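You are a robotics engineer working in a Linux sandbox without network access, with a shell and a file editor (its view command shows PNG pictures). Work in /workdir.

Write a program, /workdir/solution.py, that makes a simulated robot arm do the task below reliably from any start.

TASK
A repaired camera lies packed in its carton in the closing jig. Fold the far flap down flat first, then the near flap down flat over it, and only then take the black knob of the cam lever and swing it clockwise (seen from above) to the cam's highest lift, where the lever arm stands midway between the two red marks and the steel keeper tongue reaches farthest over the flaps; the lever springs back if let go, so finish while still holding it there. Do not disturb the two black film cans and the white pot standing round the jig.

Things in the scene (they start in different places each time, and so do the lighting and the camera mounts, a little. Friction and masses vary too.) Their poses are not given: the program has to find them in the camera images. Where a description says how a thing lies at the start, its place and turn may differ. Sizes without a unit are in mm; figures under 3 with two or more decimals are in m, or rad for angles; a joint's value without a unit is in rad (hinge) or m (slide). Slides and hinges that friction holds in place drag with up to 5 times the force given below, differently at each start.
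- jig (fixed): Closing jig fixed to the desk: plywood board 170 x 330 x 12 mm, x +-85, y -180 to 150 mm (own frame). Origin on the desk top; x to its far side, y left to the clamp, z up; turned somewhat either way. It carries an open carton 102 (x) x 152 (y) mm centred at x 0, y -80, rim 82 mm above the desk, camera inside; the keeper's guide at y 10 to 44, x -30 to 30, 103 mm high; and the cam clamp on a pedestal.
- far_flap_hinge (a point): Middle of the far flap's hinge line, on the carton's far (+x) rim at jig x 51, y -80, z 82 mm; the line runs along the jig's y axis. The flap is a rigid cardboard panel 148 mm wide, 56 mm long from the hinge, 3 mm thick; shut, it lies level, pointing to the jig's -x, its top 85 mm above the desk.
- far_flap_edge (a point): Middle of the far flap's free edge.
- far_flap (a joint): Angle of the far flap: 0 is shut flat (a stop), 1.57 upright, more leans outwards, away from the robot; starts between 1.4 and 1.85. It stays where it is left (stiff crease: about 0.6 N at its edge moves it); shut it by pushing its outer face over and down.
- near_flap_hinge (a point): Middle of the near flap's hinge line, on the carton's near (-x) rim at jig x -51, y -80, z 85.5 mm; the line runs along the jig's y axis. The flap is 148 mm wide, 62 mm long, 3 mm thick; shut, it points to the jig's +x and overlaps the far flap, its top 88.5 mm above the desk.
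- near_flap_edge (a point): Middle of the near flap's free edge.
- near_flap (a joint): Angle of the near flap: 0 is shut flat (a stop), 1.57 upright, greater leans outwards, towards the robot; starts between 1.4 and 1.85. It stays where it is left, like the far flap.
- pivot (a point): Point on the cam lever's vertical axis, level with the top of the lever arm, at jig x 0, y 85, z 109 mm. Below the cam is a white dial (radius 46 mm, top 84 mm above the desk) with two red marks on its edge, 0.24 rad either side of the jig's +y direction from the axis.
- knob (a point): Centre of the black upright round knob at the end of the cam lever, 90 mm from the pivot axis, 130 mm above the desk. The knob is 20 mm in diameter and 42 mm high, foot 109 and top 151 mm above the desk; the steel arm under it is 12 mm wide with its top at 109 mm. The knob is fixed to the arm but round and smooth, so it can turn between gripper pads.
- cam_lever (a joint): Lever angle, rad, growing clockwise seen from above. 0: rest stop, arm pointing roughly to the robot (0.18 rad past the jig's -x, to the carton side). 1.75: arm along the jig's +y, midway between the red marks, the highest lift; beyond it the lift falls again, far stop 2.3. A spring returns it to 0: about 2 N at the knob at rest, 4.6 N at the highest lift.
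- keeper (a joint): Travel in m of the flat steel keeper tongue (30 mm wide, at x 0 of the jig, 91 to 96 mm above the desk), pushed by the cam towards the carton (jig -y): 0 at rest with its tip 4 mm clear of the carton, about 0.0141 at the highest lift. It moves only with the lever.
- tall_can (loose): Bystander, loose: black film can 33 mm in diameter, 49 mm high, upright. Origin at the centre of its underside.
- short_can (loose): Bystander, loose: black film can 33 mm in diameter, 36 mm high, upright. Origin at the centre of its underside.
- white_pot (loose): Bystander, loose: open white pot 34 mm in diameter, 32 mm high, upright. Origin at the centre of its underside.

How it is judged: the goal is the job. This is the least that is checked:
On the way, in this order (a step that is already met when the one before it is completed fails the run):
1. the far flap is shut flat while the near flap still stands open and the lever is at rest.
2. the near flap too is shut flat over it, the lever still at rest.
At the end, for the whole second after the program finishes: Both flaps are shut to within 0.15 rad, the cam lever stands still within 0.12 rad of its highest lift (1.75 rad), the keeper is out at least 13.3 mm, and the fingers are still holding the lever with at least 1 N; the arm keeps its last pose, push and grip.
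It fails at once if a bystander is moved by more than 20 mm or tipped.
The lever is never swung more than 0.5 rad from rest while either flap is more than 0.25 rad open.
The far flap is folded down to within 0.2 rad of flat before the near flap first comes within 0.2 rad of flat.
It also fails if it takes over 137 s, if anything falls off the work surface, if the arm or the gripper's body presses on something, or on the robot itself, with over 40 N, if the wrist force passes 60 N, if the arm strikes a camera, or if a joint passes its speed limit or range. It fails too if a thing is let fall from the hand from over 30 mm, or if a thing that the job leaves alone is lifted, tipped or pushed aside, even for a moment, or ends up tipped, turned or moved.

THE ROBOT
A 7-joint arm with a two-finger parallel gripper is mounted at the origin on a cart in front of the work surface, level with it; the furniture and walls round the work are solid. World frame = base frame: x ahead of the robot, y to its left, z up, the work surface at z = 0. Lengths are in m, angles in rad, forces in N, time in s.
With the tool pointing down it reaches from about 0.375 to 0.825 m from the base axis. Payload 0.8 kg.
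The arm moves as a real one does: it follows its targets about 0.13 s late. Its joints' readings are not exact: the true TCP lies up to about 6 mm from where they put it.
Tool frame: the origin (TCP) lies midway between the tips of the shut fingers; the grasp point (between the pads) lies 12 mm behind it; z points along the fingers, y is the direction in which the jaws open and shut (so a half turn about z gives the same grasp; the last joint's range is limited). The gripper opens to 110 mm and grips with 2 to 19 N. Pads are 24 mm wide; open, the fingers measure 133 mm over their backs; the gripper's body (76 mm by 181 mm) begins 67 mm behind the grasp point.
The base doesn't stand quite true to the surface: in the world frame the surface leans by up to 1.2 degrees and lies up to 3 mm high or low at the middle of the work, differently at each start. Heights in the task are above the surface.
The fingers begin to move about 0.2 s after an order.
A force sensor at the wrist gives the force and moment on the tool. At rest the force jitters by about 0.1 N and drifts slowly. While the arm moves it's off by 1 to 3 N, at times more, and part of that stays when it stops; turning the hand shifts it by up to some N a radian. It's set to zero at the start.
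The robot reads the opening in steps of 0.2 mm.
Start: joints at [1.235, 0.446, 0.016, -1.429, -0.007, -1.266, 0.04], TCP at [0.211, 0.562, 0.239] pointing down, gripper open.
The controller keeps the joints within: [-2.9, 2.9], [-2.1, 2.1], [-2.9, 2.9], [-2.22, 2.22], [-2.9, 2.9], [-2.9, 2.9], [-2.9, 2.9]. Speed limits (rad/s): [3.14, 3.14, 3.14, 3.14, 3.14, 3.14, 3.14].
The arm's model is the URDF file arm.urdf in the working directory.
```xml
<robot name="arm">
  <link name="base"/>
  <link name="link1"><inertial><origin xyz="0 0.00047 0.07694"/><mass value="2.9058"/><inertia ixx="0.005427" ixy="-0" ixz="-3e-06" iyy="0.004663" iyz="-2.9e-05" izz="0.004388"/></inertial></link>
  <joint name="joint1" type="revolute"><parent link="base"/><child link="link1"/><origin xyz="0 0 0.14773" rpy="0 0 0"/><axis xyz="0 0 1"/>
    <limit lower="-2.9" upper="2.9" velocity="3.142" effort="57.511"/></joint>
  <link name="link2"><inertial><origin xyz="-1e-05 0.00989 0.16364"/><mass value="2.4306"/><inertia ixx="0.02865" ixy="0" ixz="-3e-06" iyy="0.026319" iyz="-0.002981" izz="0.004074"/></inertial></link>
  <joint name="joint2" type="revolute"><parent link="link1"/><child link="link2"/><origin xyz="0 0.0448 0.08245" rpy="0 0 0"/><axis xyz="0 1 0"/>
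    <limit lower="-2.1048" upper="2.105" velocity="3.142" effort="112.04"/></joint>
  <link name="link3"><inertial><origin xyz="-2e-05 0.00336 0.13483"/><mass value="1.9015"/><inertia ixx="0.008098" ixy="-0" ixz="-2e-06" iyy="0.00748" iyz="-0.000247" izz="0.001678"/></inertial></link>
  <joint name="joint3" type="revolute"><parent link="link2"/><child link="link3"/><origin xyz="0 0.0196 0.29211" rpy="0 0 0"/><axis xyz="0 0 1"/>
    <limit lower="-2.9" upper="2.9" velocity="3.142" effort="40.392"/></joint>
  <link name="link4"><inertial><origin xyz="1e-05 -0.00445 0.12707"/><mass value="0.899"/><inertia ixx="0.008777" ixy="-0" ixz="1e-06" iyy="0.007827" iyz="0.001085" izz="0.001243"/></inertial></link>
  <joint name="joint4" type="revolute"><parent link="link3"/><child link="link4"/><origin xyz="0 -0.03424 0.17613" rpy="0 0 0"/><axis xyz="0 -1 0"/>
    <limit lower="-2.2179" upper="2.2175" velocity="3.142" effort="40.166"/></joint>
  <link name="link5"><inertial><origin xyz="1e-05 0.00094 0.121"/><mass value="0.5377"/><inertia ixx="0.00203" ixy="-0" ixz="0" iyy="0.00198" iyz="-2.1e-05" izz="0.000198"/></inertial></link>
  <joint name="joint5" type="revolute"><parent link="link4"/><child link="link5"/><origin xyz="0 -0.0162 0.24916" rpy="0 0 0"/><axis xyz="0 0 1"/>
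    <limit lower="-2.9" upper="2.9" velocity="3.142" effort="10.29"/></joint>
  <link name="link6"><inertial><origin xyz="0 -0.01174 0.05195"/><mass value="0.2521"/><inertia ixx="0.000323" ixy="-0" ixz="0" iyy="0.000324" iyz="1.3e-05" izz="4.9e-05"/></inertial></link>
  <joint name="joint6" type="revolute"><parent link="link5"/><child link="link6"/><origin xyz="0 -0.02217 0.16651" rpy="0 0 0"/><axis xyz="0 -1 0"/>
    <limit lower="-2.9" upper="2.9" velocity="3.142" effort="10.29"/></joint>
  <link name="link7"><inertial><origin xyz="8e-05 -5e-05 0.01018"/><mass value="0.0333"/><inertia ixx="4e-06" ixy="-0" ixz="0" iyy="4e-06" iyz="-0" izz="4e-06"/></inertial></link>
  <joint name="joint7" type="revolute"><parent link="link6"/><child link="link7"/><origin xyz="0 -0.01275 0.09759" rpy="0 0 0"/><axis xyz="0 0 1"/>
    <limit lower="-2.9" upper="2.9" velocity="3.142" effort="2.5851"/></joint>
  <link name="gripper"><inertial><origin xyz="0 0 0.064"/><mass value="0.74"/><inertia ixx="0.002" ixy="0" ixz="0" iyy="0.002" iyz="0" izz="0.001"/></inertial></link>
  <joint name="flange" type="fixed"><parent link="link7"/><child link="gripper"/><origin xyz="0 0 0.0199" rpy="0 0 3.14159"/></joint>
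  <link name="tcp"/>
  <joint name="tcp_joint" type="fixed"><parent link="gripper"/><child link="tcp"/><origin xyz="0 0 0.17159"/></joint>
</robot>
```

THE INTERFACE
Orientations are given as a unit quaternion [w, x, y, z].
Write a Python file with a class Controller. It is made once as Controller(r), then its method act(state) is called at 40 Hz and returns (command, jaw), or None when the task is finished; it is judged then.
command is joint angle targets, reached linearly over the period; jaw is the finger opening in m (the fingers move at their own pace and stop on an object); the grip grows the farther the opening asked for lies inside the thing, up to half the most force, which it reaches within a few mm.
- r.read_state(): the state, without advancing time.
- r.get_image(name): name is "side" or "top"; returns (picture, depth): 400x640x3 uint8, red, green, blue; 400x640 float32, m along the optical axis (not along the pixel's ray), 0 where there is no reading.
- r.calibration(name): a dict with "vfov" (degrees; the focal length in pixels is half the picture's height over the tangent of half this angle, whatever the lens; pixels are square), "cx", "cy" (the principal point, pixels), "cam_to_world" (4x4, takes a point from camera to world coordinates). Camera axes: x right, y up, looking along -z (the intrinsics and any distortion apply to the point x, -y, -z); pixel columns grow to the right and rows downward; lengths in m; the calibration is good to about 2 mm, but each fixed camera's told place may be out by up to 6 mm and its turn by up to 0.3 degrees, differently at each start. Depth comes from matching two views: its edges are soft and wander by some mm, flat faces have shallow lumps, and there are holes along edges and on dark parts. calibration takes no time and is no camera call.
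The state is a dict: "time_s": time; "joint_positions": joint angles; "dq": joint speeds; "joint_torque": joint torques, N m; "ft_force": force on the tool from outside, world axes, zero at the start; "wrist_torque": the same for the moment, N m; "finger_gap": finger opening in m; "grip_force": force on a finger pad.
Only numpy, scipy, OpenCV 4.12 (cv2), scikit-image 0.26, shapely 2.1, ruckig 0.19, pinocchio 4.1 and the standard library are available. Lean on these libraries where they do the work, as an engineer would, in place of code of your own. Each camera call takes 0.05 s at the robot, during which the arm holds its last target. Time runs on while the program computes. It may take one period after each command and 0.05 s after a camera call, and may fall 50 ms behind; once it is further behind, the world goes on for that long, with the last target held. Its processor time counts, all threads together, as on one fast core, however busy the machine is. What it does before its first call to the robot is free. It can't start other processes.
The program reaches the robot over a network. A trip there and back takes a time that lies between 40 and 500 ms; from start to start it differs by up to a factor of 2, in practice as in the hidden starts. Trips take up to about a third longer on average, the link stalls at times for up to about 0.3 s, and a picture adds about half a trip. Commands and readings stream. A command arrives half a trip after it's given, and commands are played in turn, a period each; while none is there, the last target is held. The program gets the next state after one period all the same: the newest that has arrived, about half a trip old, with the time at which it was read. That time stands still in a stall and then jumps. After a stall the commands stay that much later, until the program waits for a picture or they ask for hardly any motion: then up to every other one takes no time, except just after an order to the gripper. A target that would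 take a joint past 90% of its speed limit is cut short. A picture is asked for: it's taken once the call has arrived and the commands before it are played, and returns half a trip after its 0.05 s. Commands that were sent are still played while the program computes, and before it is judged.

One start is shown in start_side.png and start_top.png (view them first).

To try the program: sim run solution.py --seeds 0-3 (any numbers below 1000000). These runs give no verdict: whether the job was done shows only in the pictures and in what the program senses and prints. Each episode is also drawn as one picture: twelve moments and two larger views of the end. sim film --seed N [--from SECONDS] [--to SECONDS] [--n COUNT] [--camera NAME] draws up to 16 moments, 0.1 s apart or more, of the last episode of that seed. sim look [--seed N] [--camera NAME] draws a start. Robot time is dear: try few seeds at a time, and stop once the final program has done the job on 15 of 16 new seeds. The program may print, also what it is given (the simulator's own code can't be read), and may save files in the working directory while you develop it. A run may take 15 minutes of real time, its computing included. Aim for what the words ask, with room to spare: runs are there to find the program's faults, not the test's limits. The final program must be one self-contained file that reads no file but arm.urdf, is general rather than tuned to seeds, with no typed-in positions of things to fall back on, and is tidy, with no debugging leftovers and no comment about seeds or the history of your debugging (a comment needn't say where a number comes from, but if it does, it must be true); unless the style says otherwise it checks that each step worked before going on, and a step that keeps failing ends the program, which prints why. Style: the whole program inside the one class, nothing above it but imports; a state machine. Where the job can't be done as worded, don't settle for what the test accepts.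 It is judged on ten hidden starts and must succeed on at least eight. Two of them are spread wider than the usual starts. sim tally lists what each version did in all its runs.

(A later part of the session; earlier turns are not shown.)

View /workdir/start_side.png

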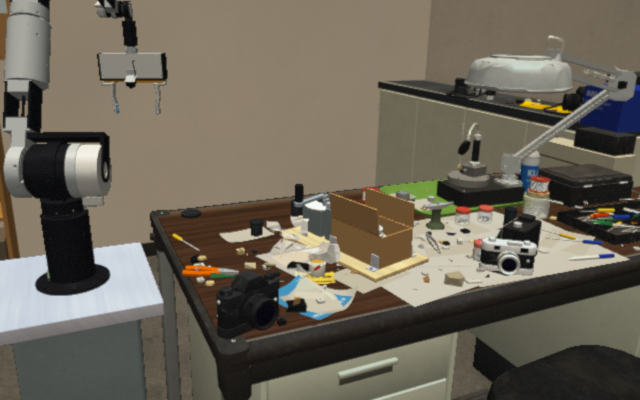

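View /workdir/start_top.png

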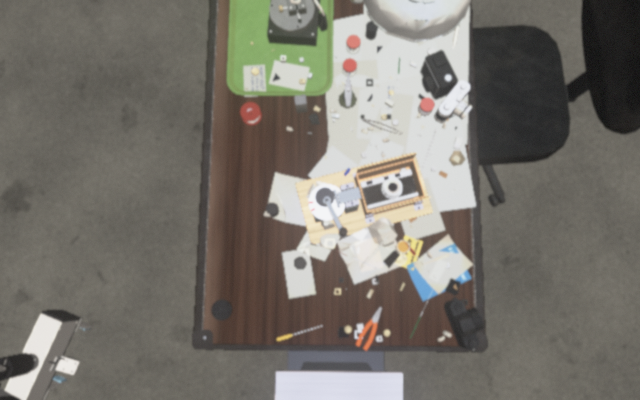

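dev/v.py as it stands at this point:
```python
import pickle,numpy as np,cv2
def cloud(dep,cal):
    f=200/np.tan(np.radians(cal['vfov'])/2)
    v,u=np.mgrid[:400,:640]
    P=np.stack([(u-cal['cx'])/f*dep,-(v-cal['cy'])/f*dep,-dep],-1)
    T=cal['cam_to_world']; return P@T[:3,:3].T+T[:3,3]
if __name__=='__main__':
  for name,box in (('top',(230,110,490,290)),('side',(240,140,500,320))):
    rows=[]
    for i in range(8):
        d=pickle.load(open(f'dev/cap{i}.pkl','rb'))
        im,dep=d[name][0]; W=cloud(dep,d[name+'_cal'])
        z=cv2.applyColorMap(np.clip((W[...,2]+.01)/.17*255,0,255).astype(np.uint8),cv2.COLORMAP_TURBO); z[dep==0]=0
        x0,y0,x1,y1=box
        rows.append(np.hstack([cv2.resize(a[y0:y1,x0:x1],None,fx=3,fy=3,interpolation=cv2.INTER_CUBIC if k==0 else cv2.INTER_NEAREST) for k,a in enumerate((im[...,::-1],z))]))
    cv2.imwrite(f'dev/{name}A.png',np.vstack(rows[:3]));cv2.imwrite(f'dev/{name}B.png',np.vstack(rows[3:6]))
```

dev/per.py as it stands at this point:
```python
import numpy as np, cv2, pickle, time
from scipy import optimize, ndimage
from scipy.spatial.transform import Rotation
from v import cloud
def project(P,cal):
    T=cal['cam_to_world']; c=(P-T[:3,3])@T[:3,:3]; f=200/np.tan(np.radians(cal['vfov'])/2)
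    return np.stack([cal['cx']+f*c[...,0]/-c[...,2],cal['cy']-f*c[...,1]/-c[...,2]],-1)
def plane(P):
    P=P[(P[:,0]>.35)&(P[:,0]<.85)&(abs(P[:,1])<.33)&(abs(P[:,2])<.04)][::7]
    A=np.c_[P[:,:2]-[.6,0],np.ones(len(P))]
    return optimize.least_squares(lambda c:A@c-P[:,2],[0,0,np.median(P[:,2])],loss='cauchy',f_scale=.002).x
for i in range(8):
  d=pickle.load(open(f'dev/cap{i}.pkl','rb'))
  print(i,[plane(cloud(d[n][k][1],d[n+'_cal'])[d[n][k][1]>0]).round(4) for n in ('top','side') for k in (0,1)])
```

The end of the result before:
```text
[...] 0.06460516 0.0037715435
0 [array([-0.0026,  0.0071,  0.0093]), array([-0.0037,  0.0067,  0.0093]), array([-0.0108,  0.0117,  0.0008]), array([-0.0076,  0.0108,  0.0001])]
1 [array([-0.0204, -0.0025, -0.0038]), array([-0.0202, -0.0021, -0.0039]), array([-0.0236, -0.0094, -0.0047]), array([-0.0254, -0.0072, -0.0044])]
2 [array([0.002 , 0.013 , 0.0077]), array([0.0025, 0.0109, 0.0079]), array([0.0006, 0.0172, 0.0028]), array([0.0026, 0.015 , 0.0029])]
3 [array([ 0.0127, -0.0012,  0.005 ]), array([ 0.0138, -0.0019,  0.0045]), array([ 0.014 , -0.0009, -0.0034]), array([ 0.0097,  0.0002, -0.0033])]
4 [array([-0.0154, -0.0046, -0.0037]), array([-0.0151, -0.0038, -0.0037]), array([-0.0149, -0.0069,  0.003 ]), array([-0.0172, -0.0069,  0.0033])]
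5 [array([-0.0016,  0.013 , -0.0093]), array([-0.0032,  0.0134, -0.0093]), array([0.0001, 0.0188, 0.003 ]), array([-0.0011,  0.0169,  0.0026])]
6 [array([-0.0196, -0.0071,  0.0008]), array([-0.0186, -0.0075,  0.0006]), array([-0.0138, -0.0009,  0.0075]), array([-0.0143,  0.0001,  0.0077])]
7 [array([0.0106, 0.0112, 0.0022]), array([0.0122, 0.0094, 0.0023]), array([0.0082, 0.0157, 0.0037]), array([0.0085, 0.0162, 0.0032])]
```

```bash
cd /workdir; cat > dev/per.py <<'E'
import numpy as np, cv2, pickle, time, glob
from scipy import optimize, ndimage
from scipy.spatial.transform import Rotation
from v import cloud
def project(P,cal):
    T=cal['cam_to_world']; c=(P-T[:3,3])@T[:3,:3]; f=200/np.tan(np.radians(cal['vfov'])/2)
    return np.stack([cal['cx']+f*c[...,0]/-c[...,2],cal['cy']-f*c[...,1]/-c[...,2]],-1)
def plane(P):
    P=P[(P[:,0]>.35)&(P[:,0]<.85)&(abs(P[:,1])<.33)&(abs(P[:,2])<.04)][::7]
    A=np.c_[P[:,:2]-[.6,0],np.ones(len(P))]
    return optimize.least_squares(lambda c:A@c-P[:,2],[0,0,np.median(P[:,2])],loss='cauchy',f_scale=.002).x
def sample(img,uv): return ndimage.map_coordinates(img,[uv[...,1],uv[...,0]],order=1,mode='nearest')
def frame(p,pl):
    R=Rotation.from_rotvec([pl[1],-pl[0],0])*Rotation.from_rotvec([0,0,p[2]])
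    return R.as_matrix(),np.array([p[0],p[1],pl@[p[0]-.6,p[1],1]])
KN=np.array([-.09*np.cos(.18),.085-.09*np.sin(.18)])
def coarse(H,cal,pl):
    c=.004
    X,Y=np.meshgrid(np.arange(.2,1.,c),np.arange(-.44,.44,c),indexing='ij')
    M=np.clip(sample(H,project(np.dstack([X,Y,X*0+.09]),cal)),0,.12).astype(np.float32)
    a=np.arange(-48,49)*c; U,V=np.meshgrid(a,a,indexing='ij'); best=(-1,)
    for yaw in np.arange(-1.2,1.2,.03):
        x,y=U*np.cos(yaw)+V*np.sin(yaw),-U*np.sin(yaw)+V*np.cos(yaw)
        T=np.zeros(U.shape,np.float32)
        T[(abs(x)<.058)&(abs(y+.08)<.076)]=.11
        T[(abs(x)<.045)&(abs(y+.08)<.076)]=.06
        T[np.hypot(x,y-.085)<.046]=.095
        T[(abs(x)<.03)&(abs(y-.024)<.022)]=.1
        T[np.hypot(x-KN[0],y-KN[1])<.012]=.12
        _,s,_,(j,i)=cv2.minMaxLoc(cv2.matchTemplate(M,T,cv2.TM_CCOEFF_NORMED))
        if s>best[0]: best=(s,X[i+48,0],Y[0,j+48],yaw)
    return best
def edges():
    E=[]
    def line(a,b,z,step=.004):
        a,b=np.array(a),np.array(b); L=np.linalg.norm(b-a); t=(b-a)/L
        for p in np.linspace(a,b,int(L/step)): E.append([*p,z,-t[1],t[0],0])
    def circ(c,r,z,a0,a1,n):
        for a in np.linspace(a0,a1,n): E.append([c[0]+r*np.cos(a),c[1]+r*np.sin(a),z,np.cos(a),np.sin(a),0])
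    line((-.085,-.18),(-.085,.15),.012); line((.085,0),(.085,.15),.012)
    line((-.085,.15),(.085,.15),.012); line((-.085,-.18),(.085,-.18),.012)
    circ((0,.085),.046,.084,-.5,3.1,50)
    circ(KN,.01,.14,0,6.2,30)
    return np.array(E)
def fine(im,cal,pl,p0):
    lab=cv2.cvtColor(im.astype(np.float32)/255,cv2.COLOR_RGB2Lab)*[1,2,2]
    E=edges()
    def score(p):
        R,t=frame(p,pl); P=E[:,:3]@R.T+t; N=E[:,3:]@R.T*.002
        a,b=project(P+N,cal),project(P-N,cal)
        d=np.linalg.norm([sample(lab[...,k],a)-sample(lab[...,k],b) for k in range(3)],axis=0)
        return -np.mean(d/(d+25))
    res=[]
    for dy in (-.04,0,.04):
        x0=np.array(p0)+[0,0,dy]
        r=optimize.minimize(score,x0,method='Nelder-Mead',options=dict(initial_simplex=x0+np.vstack([np.zeros(3),np.diag([.004,.004,.03])]),xatol=2e-4,fatol=1e-4))
        res.append((r.fun,r.x))
    return sorted(res,key=lambda r:r[0])
out=[]
for i in range(8):
  d=pickle.load(open(f'dev/cap{i}.pkl','rb')); cal=d['top_cal']
  for k in (0,1):
    t0=time.time()
    im,dep=d['top'][k]; W=cloud(dep,cal); pl=plane(W[dep>0])
    H=W[...,2]-(W[...,0]-.6)*pl[0]-W[...,1]*pl[1]-pl[2]
    H=H[tuple(ndimage.distance_transform_edt(dep==0,return_distances=False,return_indices=True))]
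    b=coarse(H,cal,pl); pl[2]=0
    r=fine(im,cal,pl,b[1:]); p=r[0][1]
    print(i,np.round(b,3),[(round(f,3),(x-p).round(4).tolist()) for f,x in r[1:]],round(r[0][0],3),p.round(4),round(time.time()-t0,2))
  R,t=frame(p,pl); uv=project(edges()[:,:3]@R.T+t,cal)
  c=project(t,cal).astype(int); x0,y0=c[0]-80,c[1]-62
  o=cv2.resize(im[y0:y0+124,x0:x0+170,::-1],None,fx=4,fy=4,interpolation=cv2.INTER_CUBIC)
  ex=np.array([[0,.085,.109],[.051,-.004,.082],[-.051,-.004,.082],[.051,-.156,.082],[-.051,-.156,.082],[.046*np.sin(.24),.085+.046*np.cos(.24),.084],[-.046*np.sin(.24),.085+.046*np.cos(.24),.084]])
  for u in uv: cv2.circle(o,tuple(((u-[x0,y0]+.5)*4).astype(int).tolist()),1,(255,0,0),-1)
  for u in project(ex@R.T+t,cal): cv2.circle(o,tuple(((u-[x0,y0]+.5)*4).astype(int).tolist()),2,(0,200,0),-1)
  out.append(o)
out.append(out[0]*0)
cv2.imwrite('dev/o.png',np.vstack([np.hstack(out[k:k+3]) for k in (0,3,6)]))
E
python dev/per.py
```

View /workdir/dev/o.png

```text
0 [ 0.761  0.624 -0.036 -0.24 ] [(np.float64(-0.439), [0.0, 0.0, 0.0001]), (np.float64(-0.439), [-0.0, -0.0, -0.0002])] -0.439 [ 0.6175 -0.0306 -0.3327] 0.36
0 [ 0.773  0.624 -0.036 -0.24 ] [(np.float64(-0.437), [0.0, -0.0, -0.0001]), (np.float64(-0.437), [0.0002, -0.0001, 0.003])] -0.437 [ 0.6175 -0.0306 -0.3323] 0.25
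1 [ 0.876  0.572 -0.004 -0.06 ] [(np.float64(-0.444), [0.0, 0.0, 0.0]), (np.float64(-0.444), [0.0, -0.0, -0.0001])] -0.444 [ 0.5676 -0.0043 -0.1033] 0.22
1 [ 0.88   0.572 -0.004 -0.09 ] [(np.float64(-0.444), [0.0, -0.0, -0.0001]), (np.float64(-0.444), [0.0, -0.0, 0.0001])] -0.444 [ 0.5677 -0.0043 -0.1031] 0.23
2 [ 0.832  0.528 -0.036  0.09 ] [(np.float64(-0.392), [-0.0, -0.0, -0.0002]), (np.float64(-0.392), [-0.0, -0.0, -0.0001])] -0.392 [ 0.5263 -0.0346  0.0723] 0.21
2 [ 0.823  0.528 -0.036  0.09 ] [(np.float64(-0.392), [-0.0, -0.0, -0.0]), (np.float64(-0.392), [0.0, 0.0, -0.0])] -0.392 [ 0.5264 -0.0346  0.0727] 0.24
3 [ 0.9    0.524 -0.012 -0.18 ] [(np.float64(-0.411), [-0.0, -0.0, -0.0004]), (np.float64(-0.411), [-0.0001, -0.0, -0.0007])] -0.411 [ 0.5283 -0.0099 -0.1937] 0.26
3 [ 0.89   0.524 -0.012 -0.18 ] [(np.float64(-0.411), [0.0, -0.0, -0.0]), (np.float64(-0.411), [-0.0, -0.0, -0.0001])] -0.411 [ 0.5284 -0.0099 -0.1934] 0.27
4 [0.81  0.644 0.1   0.12 ] [(np.float64(-0.517), [-0.0, 0.0, 0.0]), (np.float64(-0.517), [0.0, 0.0, 0.0001])] -0.517 [0.642  0.1011 0.0478] 0.29
4 [0.815 0.644 0.1   0.12 ] [(np.float64(-0.517), [0.0, 0.0, 0.0001]), (np.float64(-0.517), [0.0, 0.0, 0.0])] -0.517 [0.642  0.1012 0.0479] 0.28
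5 [ 0.871  0.604 -0.02   0.09 ] [(np.float64(-0.459), [-0.0, 0.0, 0.0001]), (np.float64(-0.459), [0.0, -0.0, 0.0])] -0.459 [ 0.6036 -0.0173  0.0697] 0.21
5 [ 0.876  0.604 -0.02   0.09 ] [(np.float64(-0.46), [0.0, 0.0, -0.0]), (np.float64(-0.46), [-0.0, -0.0, 0.0])] -0.46 [ 0.6035 -0.0173  0.0701] 0.21
6 [ 0.753  0.596 -0.152 -0.36 ] [(np.float64(-0.428), [-0.0, -0.0, -0.0002]), (np.float64(-0.428), [-0.0, -0.0, -0.0002])] -0.428 [ 0.5892 -0.1476 -0.4767] 0.21
6 [ 0.757  0.596 -0.152 -0.36 ] [(np.float64(-0.427), [-0.0, 0.0, -0.0001]), (np.float64(-0.427), [0.0001, 0.0, 0.0])] -0.427 [ 0.5891 -0.1477 -0.4767] 0.26
7 [ 0.858  0.56  -0.036 -0.66 ] [(np.float64(-0.411), [-0.0, 0.0, -0.0]), (np.float64(-0.411), [-0.0, -0.0, -0.0])] -0.411 [ 0.5627 -0.0343 -0.6592] 0.18
7 [ 0.863  0.56  -0.036 -0.66 ] [(np.float64(-0.41), [0.0, -0.0, -0.0001]), (np.float64(-0.41), [0.0, 0.0, -0.0002])] -0.41 [ 0.5628 -0.0343 -0.6599] 0.18
```

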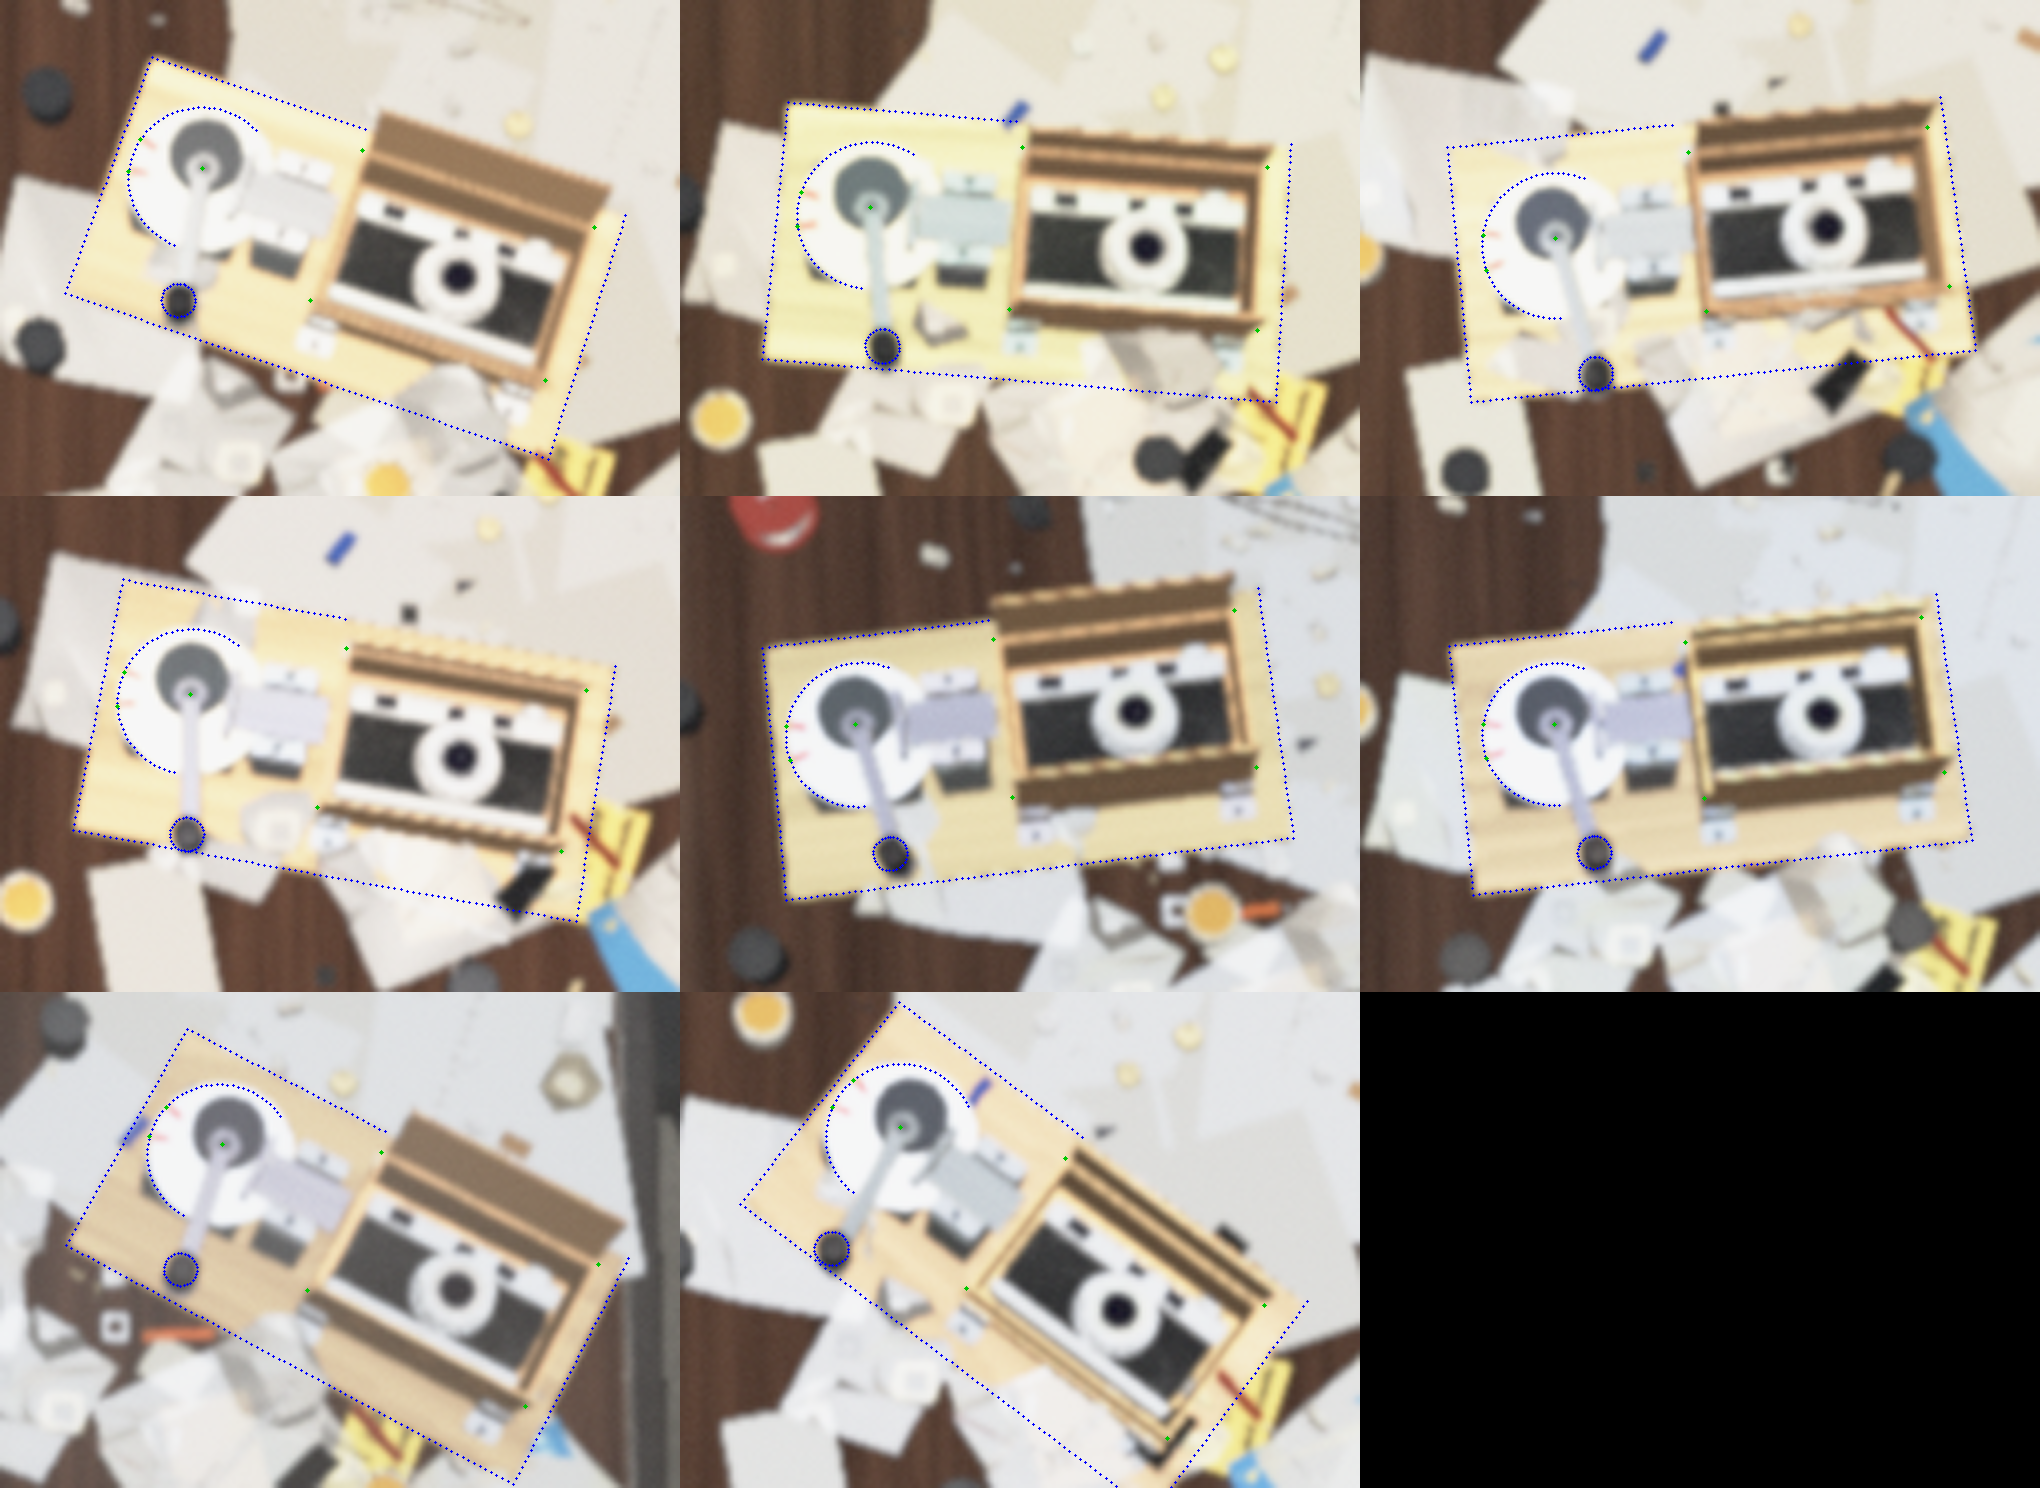

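```bash
cd /workdir; cat > solution.py <<'E'
from collections import deque

import cv2
import numpy as np
import pinocchio as pin
import ruckig
from scipy import ndimage, optimize
from scipy.spatial.transform import Rotation


class Controller:
    """Folds the carton's two flaps, then swings the cam lever to its highest lift and holds it.

    The top camera gives the jig's pose. What is left of the camera's and the arm's errors is
    taken out by touch: the height from pressing the flaps, the knob's place from closing one
    finger on it from two directions.

    A pose is (x, y, z, heading) of the TCP in the jig's frame, tool pointing down; at heading 0
    the jaws move along the jig's y. Each state is a method that queues a motion and names the
    next state, which runs once the arm has come to rest. A motion may have a guard, which sees
    every reading and may cut the motion short.
    """

    PERIOD = 0.025
    TIME_LIMIT = 133.0
    MAX_TRIES = 3
    MAX_FORCE = 45.0

    # The jig, in its own frame. A flap's "inward" is the sign of x in which it shuts.
    CARTON_Y = -0.080
    FLAPS = (
        {"name": "far", "hinge_x": 0.051, "inward": -1, "top": 0.085},
        {"name": "near", "hinge_x": -0.051, "inward": 1, "top": 0.0885},
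    )
    PIVOT = np.array([0.0, 0.085])
    DIAL_RADIUS = 0.046
    LEVER_LENGTH = 0.090
    LEVER_REST = np.pi + 0.18
    HIGHEST_LIFT = 1.75
    KNOB_RADIUS = 0.010

    # Motion.
    TRAVEL_Z = 0.180
    GRASP_Z = 0.122
    FAST, CAREFUL, PUSH, PRESS = 0.25, 0.07, 0.04, 0.004
    SWING_SPEED = 0.03
    TURN_RADIUS = 0.15  # a turn of the hand is timed like a path of this radius
    PRESS_FORCE = 8.0
    TOUCH_FORCE = 1.5
    PROBE_GAP = 0.090
    PROBE_BIAS = 0.014
    PROBE_SPEED = 0.025

    def __init__(self, r):
        self.r = r
        self.model = pin.buildModelFromUrdf("arm.urdf")
        self.data = self.model.createData()
        self.tcp_id = self.model.getFrameId("tcp")
        self.camera = r.calibration("top")

        self.reading = r.read_state()
        self.q = np.array(self.reading["joint_positions"])
        self.jaw = self.reading["finger_gap"]
        self.pose = None
        self.plan = deque()
        self.guard = None
        self.recent = deque(maxlen=8)
        self.idle_ticks = 0
        self.force_zero = np.zeros(3)

        self.jig = None
        self.flap_index = 0
        self.contact = None
        self.knob = None
        self.probe_axes = []
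        self.grasp_heading = None
        self.tries = {}
        self.state = self.locate

    # ------------------------------------------------------------------ state machine

    def act(self, state):
        self.reading = state
        if not self.recent or state["time_s"] > self.recent[-1]["time_s"]:
            self.recent.append(state)
        if state["time_s"] > self.TIME_LIMIT:
            self.stop("out of time")
        elif np.linalg.norm(state["ft_force"]) > self.MAX_FORCE:
            self.stop("the wrist force is too high")
        elif self.guard and self.guard():
            self.guard = None
            self.plan.clear()
            self.state()
        elif not self.plan and self.settled():
            self.guard = None
            self.state()

        if self.state is None:
            return None
        if self.plan:
            self.pose, self.jaw = self.plan.popleft()
            self.q = self.inverse_kinematics(self.pose, self.q)
            self.idle_ticks = 0
        else:
            self.idle_ticks += 1
        return self.q.copy(), self.jaw

    def stop(self, reason):
        print(f"Stopped at {self.reading['time_s']:.1f} s: {reason}.")
        self.state = None

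    def retry(self, state, reason):
        """Go back to a state, or give up if that step has failed too often."""
        self.tries[state] = self.tries.get(state, 0) + 1
        if self.tries[state] >= self.MAX_TRIES:
            self.stop(reason)
        else:
            print(f"Trying again: {reason}.")
            self.state = state

    def settled(self):
        """Whether the (delayed) readings show arm and fingers at rest at their targets."""
        if self.jig is None or self.idle_ticks > 100:
            return True
        if self.idle_ticks < 4 or len(self.recent) < self.recent.maxlen:
            return False
        joints = np.array([s["joint_positions"] for s in self.recent])
        gaps = np.array([s["finger_gap"] for s in self.recent])
        jaw_done = abs(gaps[-1] - self.jaw) < 0.002 or self.reading["grip_force"] > 2.0
        return (np.abs(joints[-1] - self.q).max() < 0.02 and np.ptp(joints, axis=0).max() < 0.002
                and jaw_done and np.ptp(gaps) < 0.0005)

    # ------------------------------------------------------------------ states: flaps

    def locate(self):
        picture, depth = self.r.get_image("top")
        jig = self.find_jig(picture, depth)
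        if jig is None:
            return self.retry(self.locate, "the jig is not to be seen")
        self.jig = jig
        self.pose = self.pose_of(self.q)
        self.state = self.approach_flap

    def flap_pose(self, inward, height):
        """Pose so far inward of the flap's hinge and so high above the shut flap's top."""
        flap = self.FLAPS[self.flap_index]
        x = flap["hinge_x"] + flap["inward"] * inward
        # Jaws across the hinge: the hand's own camera then hangs clear of the standing flap.
        return np.array([x, self.CARTON_Y, flap["top"] + height, np.pi / 2])

    def approach_flap(self):
        behind = self.flap_pose(-0.050, 0.030)
        self.move([self.above(behind)], self.FAST, jaw=0.0)
        self.move([behind], self.CAREFUL)
        self.state = self.fold_flap

    def fold_flap(self):
        self.zero_force()
        angles = np.linspace(np.pi / 2, 0.42, 12)
        self.move([self.flap_pose(0.032 * np.cos(a), 0.030 * np.sin(a)) for a in angles], self.PUSH)
        self.state = self.press_flap

    def press_flap(self):
        self.contact = None
        self.move([self.flap_pose(0.030, -0.015)], self.PRESS)
        self.guard = self.flap_at_stop
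        self.state = self.leave_flap

    def flap_at_stop(self):
        if self.force()[2] > self.PRESS_FORCE:
            self.contact = self.measured_pose()
        return self.contact is not None

    def leave_flap(self):
        """Lift off and move aside, out of the camera's way."""
        self.move([self.above(self.pose)], 2 * self.CAREFUL)
        self.move([self.parking_pose()], self.FAST)
        self.state = self.check_flap

    def check_flap(self):
        flap = self.FLAPS[self.flap_index]
        heights = self.flap_heights(self.r.get_image("top")[1])
        shut = [abs(h - f["top"]) < 0.010 for h, f in zip(heights, self.FLAPS)]
        print("heights", heights, self.contact)
        if self.contact is None or not all(shut[:self.flap_index + 1]):
            return self.retry(self.approach_flap, f"the {flap['name']} flap is not shut")
        self.jig.translation += self.jig.rotation[:, 2] * (self.contact[2] - flap["top"])
        self.tries.clear()
        self.flap_index += 1
        self.state = self.approach_flap if self.flap_index < len(self.FLAPS) else self.approach_knob

    # ------------------------------------------------------------------ states: lever

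    def approach_knob(self):
        self.knob = self.PIVOT + self.LEVER_LENGTH * self.unit(self.LEVER_REST)
        self.grasp_heading = self.choose_grasp_heading()
        # Each probe pushes the knob where it cannot yield: along the arm, then onto the rest stop.
        self.probe_axes = [(self.unit(self.LEVER_REST), self.LEVER_REST - np.pi / 2),
                           (self.unit(self.LEVER_REST + np.pi / 2), self.grasp_heading)]
        self.move([self.above(self.probe_pose())], self.FAST, jaw=self.PROBE_GAP)
        self.state = self.place_probe

    def probe_pose(self):
        """Jaws round the knob, off centre so that one finger reaches it first."""
        axis, heading = self.probe_axes[0]
        return np.array([*(self.knob + self.PROBE_BIAS * axis), self.GRASP_Z, heading])

    def place_probe(self):
        self.move([self.probe_pose()], 2 * self.CAREFUL)
        self.state = self.probe_knob

    def probe_knob(self):
        self.zero_force()
        self.contact = None
        for gap in np.arange(self.jaw, self.KNOB_RADIUS, -self.PROBE_SPEED * self.PERIOD):
            self.plan.append((self.pose, gap))
        self.guard = self.finger_on_knob
        self.state = self.finish_probe

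    def finger_on_knob(self):
        axis = self.probe_axes[0][0]
        push = self.force()[:2] @ axis
        if abs(push) > self.TOUCH_FORCE:
            reach = self.reading["finger_gap"] / 2 - self.KNOB_RADIUS
            self.contact = self.measured_pose()[:2] + np.sign(push) * reach * axis
        return self.contact is not None

    def finish_probe(self):
        self.plan.append((self.pose, self.PROBE_GAP))
        if self.contact is None:
            self.move([self.above(self.pose)], self.CAREFUL)
            return self.retry(self.approach_knob, "the fingers did not find the knob")
        axis, _ = self.probe_axes.pop(0)
        print("probe", (self.contact - self.knob) @ axis)
        self.knob = self.knob + axis * ((self.contact - self.knob) @ axis)
        self.state = self.place_probe if self.probe_axes else self.centre_on_knob

    def lever_pose(self, angle):
        """Pose holding the knob at a lever angle, the jaws across the lever arm."""
        arm = self.unit(self.LEVER_REST - angle) - self.unit(self.LEVER_REST)
        return np.array([*(self.knob + self.LEVER_LENGTH * arm), self.GRASP_Z, self.grasp_heading - angle])

    def centre_on_knob(self):
        self.move([self.lever_pose(0.0)], self.CAREFUL)
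        self.state = self.grasp_knob

    def grasp_knob(self):
        self.zero_force()
        self.plan.append((self.pose, self.KNOB_RADIUS))
        self.state = self.swing_lever

    def swing_lever(self):
        if not self.holding_knob():
            return self.start_lever_again("the knob is not in the fingers")
        self.move([self.lever_pose(a) for a in np.linspace(0, self.HIGHEST_LIFT, 90)[1:]], self.SWING_SPEED)
        self.guard = lambda: not self.holding_knob()
        self.state = self.check_lever

    def check_lever(self):
        if not self.holding_knob():
            return self.start_lever_again("the knob slipped out of the fingers")
        print("done", self.measured_pose() - self.pose, self.force())
        self.state = None

    def start_lever_again(self, reason):
        self.plan.append((self.pose, self.PROBE_GAP))
        self.move([self.above(self.pose)], self.CAREFUL)
        self.retry(self.approach_knob, reason)

    def holding_knob(self):
        return (abs(self.reading["finger_gap"] - 2 * self.KNOB_RADIUS) < 0.004
                and self.reading["grip_force"] > 2.0)

    def choose_grasp_heading(self):
        """Of the two equal grasps, the one that keeps the last joint farther from its limits."""
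        x, y, _ = self.jig.act(np.array([*self.PIVOT, 0.0]))
        jig_yaw = pin.rpy.matrixToRpy(self.jig.rotation)[2]
        last_joint_centred = np.arctan2(y, x) - jig_yaw + self.HIGHEST_LIFT / 2
        return min((self.LEVER_REST - np.pi, self.LEVER_REST), key=lambda h: abs(h - last_joint_centred))

    # ------------------------------------------------------------------ motion and touch

    @staticmethod
    def unit(angle):
        return np.array([np.cos(angle), np.sin(angle)])

    def above(self, pose):
        return np.array([pose[0], pose[1], self.TRAVEL_Z, pose[3]])

    def parking_pose(self):
        """Beside the carton, on its left as the robot sees it."""
        carton = self.jig.act(np.array([0.0, self.CARTON_Y, self.TRAVEL_Z]))
        aside = Rotation.from_euler("z", 0.5).apply(carton)
        return np.array([*self.jig.actInv(aside)[:2], self.TRAVEL_Z + 0.01, np.pi / 2])

    def move(self, waypoints, speed, jaw=None):
        """Queue a smoothly timed motion along straight lines through the waypoints."""
        start, last_jaw = self.plan[-1] if self.plan else (self.pose, self.jaw)
        path = np.array([start, *waypoints])
        steps = np.diff(path, axis=0)
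        lengths = np.maximum(np.linalg.norm(steps[:, :3], axis=1),
                             np.abs(steps[:, 3]) * min(self.TURN_RADIUS, speed))
        along = np.r_[0.0, np.cumsum(lengths + 1e-9)]
        limits = ruckig.InputParameter(1)
        limits.target_position = [along[-1]]
        limits.max_velocity, limits.max_acceleration, limits.max_jerk = [speed], [3 * speed], [20 * speed]
        timing = ruckig.Trajectory(1)
        ruckig.Ruckig(1).calculate(limits, timing)
        for t in np.arange(self.PERIOD, timing.duration + self.PERIOD, self.PERIOD):
            s = timing.at_time(min(t, timing.duration))[0][0]
            pose = np.array([np.interp(s, along, column) for column in path.T])
            self.plan.append((pose, last_jaw if jaw is None else jaw))

    def tcp_frame(self, q):
        pin.framesForwardKinematics(self.model, self.data, q)
        return self.data.oMf[self.tcp_id].copy()

    def pose_of(self, q):
        tool = self.jig.actInv(self.tcp_frame(q))
        return np.array([*tool.translation, np.arctan2(tool.rotation[1, 0], tool.rotation[0, 0])])

    def measured_pose(self):
        return self.pose_of(np.array(self.reading["joint_positions"]))

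    def inverse_kinematics(self, pose, q):
        """Newton steps from q; the third joint stays put, which keeps the elbow upright."""
        goal = self.jig * pin.SE3(pin.rpy.rpyToMatrix(np.pi, 0.0, pose[3]), pose[:3])
        free = [0, 1, 3, 4, 5, 6]
        q = q.copy()
        for _ in range(3):
            error = pin.log6(self.tcp_frame(q).actInv(goal)).vector
            jacobian = pin.computeFrameJacobian(self.model, self.data, q, self.tcp_id)[:, free]
            q[free] += np.linalg.solve(jacobian.T @ jacobian + 1e-5 * np.eye(6), jacobian.T @ error)
            q = np.clip(q, self.model.lowerPositionLimit + 0.03, self.model.upperPositionLimit - 0.03)
        return q

    def zero_force(self):
        self.force_zero = np.mean([s["ft_force"] for s in self.recent], axis=0)

    def force(self):
        """Force on the tool since the last zeroing, in the jig's axes."""
        return self.jig.rotation.T @ (self.reading["ft_force"] - self.force_zero)

    # ------------------------------------------------------------------ vision

    def focal_length(self):
        return 200 / np.tan(np.radians(self.camera["vfov"]) / 2)

    def sample(self, image, points):
        """The image's values where it shows the given world points."""
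        to_world = self.camera["cam_to_world"]
        x, y, z = np.moveaxis((points - to_world[:3, 3]) @ to_world[:3, :3], -1, 0)
        f = self.focal_length()
        pixels = [self.camera["cy"] + f * y / z, self.camera["cx"] - f * x / z]
        return ndimage.map_coordinates(image, pixels, order=1, mode="nearest")

    def height_image(self, depth):
        """Each pixel's height above the desk, and the desk's slopes along x and y."""
        rows, columns = np.indices(depth.shape)
        f = self.focal_length()
        rays = np.dstack([(columns - self.camera["cx"]) / f, (self.camera["cy"] - rows) / f, -np.ones(depth.shape)])
        to_world = self.camera["cam_to_world"]
        x, y, z = np.moveaxis((rays * depth[..., None]) @ to_world[:3, :3].T + to_world[:3, 3], -1, 0)
        desk = (depth > 0) & (np.abs(z) < 0.04) & (np.abs(np.hypot(x, y) - 0.6) < 0.25)
        basis = np.c_[x[desk], y[desk], np.ones(desk.sum())][::8]
        level = z[desk][::8]
        plane = optimize.least_squares(lambda p: basis @ p - level, [0, 0, np.median(level)],
                                       loss="cauchy", f_scale=0.002).x
        heights = z - plane[0] * x - plane[1] * y - plane[2]
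        nearest = ndimage.distance_transform_edt(depth == 0, return_distances=False, return_indices=True)
        return heights[tuple(nearest)], plane[:2]

    def find_jig(self, picture, depth):
        """The jig's frame: roughly from the heights, then exactly from the picture's edges."""
        heights, slopes = self.height_image(depth)
        match, rough = self.match_relief(heights)
        if match < 0.55:
            return None
        lean = pin.exp3(np.array([slopes[1], -slopes[0], 0.0]))
        points, normals = self.jig_edges()
        lab = cv2.cvtColor(picture.astype(np.float32) / 255, cv2.COLOR_RGB2Lab)
        channels = [lab[..., 0], 2 * lab[..., 1], 2 * lab[..., 2]]

        def frame(p):
            return pin.SE3(lean @ pin.rpy.rpyToMatrix(0.0, 0.0, p[2]), np.array([p[0], p[1], 0.0]))

        def cost(p):
            jig = frame(p)
            sides = np.array([points + 0.002 * normals, points - 0.002 * normals]) @ jig.rotation.T + jig.translation
            contrast = np.linalg.norm([np.subtract(*self.sample(c, sides)) for c in channels], axis=0)
            return -np.mean(contrast / (contrast + 25))

        simplex = rough + np.vstack([np.zeros(3), np.diag([0.004, 0.004, 0.03])])
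        fits = [optimize.minimize(cost, rough, method="Nelder-Mead",
                                  options={"initial_simplex": simplex + [0, 0, turn], "xatol": 2e-4, "fatol": 1e-4})
                for turn in np.linspace(-0.15, 0.15, 7)]
        best = min(fits, key=lambda fit: fit.fun)
        print("jig", match, rough, best.fun, best.x, slopes)
        return frame(best.x) if -best.fun > 0.28 else None

    def match_relief(self, heights):
        """Best match of the jig's raised parts on a map of the arm's reach: score, (x, y, yaw)."""
        cell, half = 0.004, 48
        x, y = np.meshgrid(np.arange(0.15, 1.0, cell), np.arange(-0.52, 0.52, cell), indexing="ij")
        relief = self.sample(heights, np.dstack([x, y, np.full(x.shape, 0.09)]))
        relief = np.clip(relief, 0, 0.12).astype(np.float32)
        u, v = (np.indices((2 * half + 1, 2 * half + 1)) - half) * cell
        knob = self.PIVOT + self.LEVER_LENGTH * self.unit(self.LEVER_REST)
        matches = []
        for yaw in np.arange(-1.3, 1.3, 0.04):
            a, b = u * np.cos(yaw) + v * np.sin(yaw), v * np.cos(yaw) - u * np.sin(yaw)
            carton = np.abs(b - self.CARTON_Y) < 0.076
            template = np.zeros(u.shape, np.float32)
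            template[carton & (np.abs(a) < 0.058)] = 0.11  # flaps
            template[carton & (np.abs(a) < 0.045)] = 0.06  # contents
            template[np.hypot(a - self.PIVOT[0], b - self.PIVOT[1]) < self.DIAL_RADIUS] = 0.095
            template[(np.abs(a) < 0.03) & (np.abs(b - 0.024) < 0.022)] = 0.10  # keeper and guide
            template[np.hypot(a - knob[0], b - knob[1]) < 0.012] = 0.12
            _, score, _, (j, i) = cv2.minMaxLoc(cv2.matchTemplate(relief, template, cv2.TM_CCOEFF_NORMED))
            matches.append((score, x[i + half, 0], y[0, j + half], yaw))
        score, *place = max(matches)
        return score, np.array(place)

    def jig_edges(self):
        """Points and normals on the outlines of the board, the dial and the knob."""
        edges = []
        # The board's far side is hidden behind the carton for y < 0.
        corners = np.array([(0.085, -0.18), (-0.085, -0.18), (-0.085, 0.15), (0.085, 0.15), (0.085, 0.0)])
        for start, end in zip(corners, corners[1:]):
            length = np.linalg.norm(end - start)
            dx, dy = (end - start) / length
            edges += [(*p, 0.012, -dy, dx, 0) for p in np.linspace(start, end, int(length / 0.004))]
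        knob = self.PIVOT + self.LEVER_LENGTH * self.unit(self.LEVER_REST)
        for centre, radius, z, angles in ((self.PIVOT, self.DIAL_RADIUS, 0.084, np.linspace(-0.5, 3.1, 50)),
                                          (knob, self.KNOB_RADIUS, 0.14, np.linspace(0, 6.1, 30))):
            edges += [(*(centre + radius * n), z, *n, 0) for n in self.unit(angles).T]
        return np.hsplit(np.array(edges), 2)

    def flap_heights(self, depth):
        """For each flap, the height seen where its middle lies when shut."""
        heights, _ = self.height_image(depth)
        inward, across = np.meshgrid(np.linspace(0.020, 0.040, 9), np.linspace(-0.06, 0.06, 41))
        seen = []
        for flap in self.FLAPS:
            patch = np.dstack([flap["hinge_x"] + flap["inward"] * inward, self.CARTON_Y + across,
                               np.full(inward.shape, flap["top"])])
            seen.append(np.median(self.sample(heights, patch @ self.jig.rotation.T + self.jig.translation)))
        return seen
E
cat > dev/wrap.txt <<'E'

import pickle, os, time
_Base = Controller
class Controller(_Base):
    def __init__(s, r):
        s.log=[]; s.imgs=[]
        class R:
            def __getattr__(_, n): return getattr(r, n)
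            def get_image(_, n):
                x=r.get_image(n); s.imgs.append((n,x)); return x
        super().__init__(R())
    def act(s, st):
        out=super().act(st)
        if s.jig is not None:
            s.log.append((st['time_s'], s.state.__name__ if s.state else 'end', s.pose.copy(), s.measured_pose(), s.force(), s.jaw, st['finger_gap'], st['grip_force'], s.q.copy(), st['joint_positions'], st['ft_force']))
        if out is None:
            if s.state is None and st['time_s']<120:
                s.r.get_image('top'); s.r.get_image('side')
            i=0
            while os.path.exists(f'/workdir/dev/log{i}.pkl'): i+=1
            pickle.dump(dict(log=s.log,imgs=s.imgs,top=s.r.calibration('top'),side=s.r.calibration('side'),jig=s.jig.homogeneous if s.jig is not None else None),open(f'/workdir/dev/log{i}.pkl','wb')); print('log',i)
        return out
E
cat > dev/off.py <<'E'
import sys,pickle,numpy as np,time
sys.path.insert(0,'.')
from solution import Controller
for i in range(8):
    d=pickle.load(open(f'dev/cap{i}.pkl','rb'))
    class R:
        def calibration(s,n): return d[n+'_cal']
        def read_state(s): return d['st']
        def get_image(s,n): return d[n][0]
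    c=Controller(R()); t=time.process_time(); c.act(d['st']); print(time.process_time()-t,c.pose, c.flap_heights(d['top'][1][1]))
    c.state(); q=c.q; t=time.time(); m=0
    for p,j in c.plan:
        q2=c.inverse_kinematics(p,q); m=max(m,abs(q2-q).max()*40); q=q2
    print(len(c.plan),time.time()-t,m,q.round(2),(c.pose_of(q)-p).round(5),c.choose_grasp_heading())
E
python dev/off.py
```

```text
jig 0.7607091665267944 [ 0.622 -0.036 -0.22 ] -0.4393387734889984 [ 0.61746664 -0.03057606 -0.33227032] [-0.00246583  0.00858154]
0.38670751299999995 [-0.57846304  0.42863033  0.23167958  1.54321234] [np.float64(0.04165847239268587), np.float64(0.05102126689524611)]
213 0.01817154884338379 0.5751264834683667 [-0.18  0.75  0.02 -1.23 -0.   -1.16 -1.41] [ 0.  0.  0. -0.] 0.18000000000000016
jig 0.871290385723114 [ 0.574 -0.008 -0.1  ] -0.4444660246372223 [ 0.56776961 -0.00424231 -0.10331135] [-0.01944521 -0.00129283]
0.47413655600000015 [-0.41767566  0.52495445  0.23149384  1.31439423] [np.float64(0.04297561604902207), np.float64(0.050235402885417314)]
205 0.031484365463256836 0.7378291946667213 [-0.12  0.7   0.02 -1.34 -0.01 -1.13 -1.57] [-0. -0. -0. -0.] 0.18000000000000016
jig 0.8310289978981018 [ 0.526 -0.036  0.1  ] -0.39246678352355957 [ 0.52635416 -0.03454439  0.07228736] [0.00435206 0.01421179]
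0.356703628 [-0.27020967  0.62032129  0.23062903  1.13875577] [np.float64(0.04932741805272862), np.float64(0.05107507308715861)]
204 0.022925138473510742 0.8521919741095196 [-0.15  0.63  0.02 -1.45  0.01 -1.06 -1.79] [ 0. -0.  0.  0.] 0.18000000000000016
jig 0.8957028985023499 [ 0.526 -0.012 -0.18 ] -0.4113878309726715 [ 0.52827803 -0.00987122 -0.19403106] [1.57354704e-02 5.00683136e-06]
0.3478307030000001 [-0.41768243  0.5000023   0.2427093   1.40502785] [np.float64(0.047978661166762866), np.float64(0.05128807143390218)]
202 0.02551436424255371 0.6399358763307736 [-0.15  0.58  0.02 -1.53 -0.01 -1.01 -1.51] [-0.  0.  0. -0.] 0.18000000000000016
jig 0.8071711659431458 [0.646 0.1   0.1  ] -0.5176611542701721 [0.64181352 0.10101903 0.04794622] [-0.01381391 -0.00492494]
0.2636216699999996 [-0.41154486  0.47940157  0.23405466  1.16316369] [np.float64(0.0434405111246167), np.float64(0.053731223494974306)]
199 0.025051355361938477 0.636249876206616 [ 0.06  0.87  0.02 -1.02 -0.02 -1.27 -1.55] [0. 0. 0. 0.] 0.18000000000000016
jig 0.8661823868751526 [ 0.602 -0.02   0.1  ] -0.4595716893672943 [ 0.60358129 -0.01719532  0.06998259] [-0.00075669  0.01443041]
0.4168344519999998 [-0.35109195  0.60787458  0.22907982  1.14104025] [np.float64(0.04300886850500328), np.float64(0.05005144431379985)]
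209 0.02685713768005371 0.7634926167546485 [-0.11  0.78  0.02 -1.17  0.   -1.18 -1.74] [-0. -0.  0. -0.] 0.18000000000000016
jig 0.7540421485900879 [ 0.598 -0.152 -0.38 ] -0.42768236994743347 [ 0.58941066 -0.14762003 -0.47690424] [-0.01538884 -0.00350175]
0.43067911999999975 [-0.66440242  0.45373295  0.23440374  1.68795538] [np.float64(0.04018001156906573), np.float64(0.04949800616929544)]
226 0.030195951461791992 0.6146061569900763 [-0.36  0.75  0.02 -1.24 -0.02 -1.17 -1.44] [-0.  0.  0. -0.] 0.18000000000000016
jig 0.8553593158721924 [ 0.562 -0.036 -0.66 ] -0.411957710981369 [ 0.56259617 -0.03427322 -0.65887486] [0.01125722 0.01144261]
0.42128226300000016 [-0.64210971  0.25942183  0.23483919  1.86990014] [np.float64(0.0396716930708253), np.float64(0.04985713011870469)]
208 0.0274503231048584 0.8635341990372325 [-0.25  0.58  0.02 -1.54  0.01 -1.01 -1.15] [-0. -0. -0. -0.] 0.18000000000000016
```

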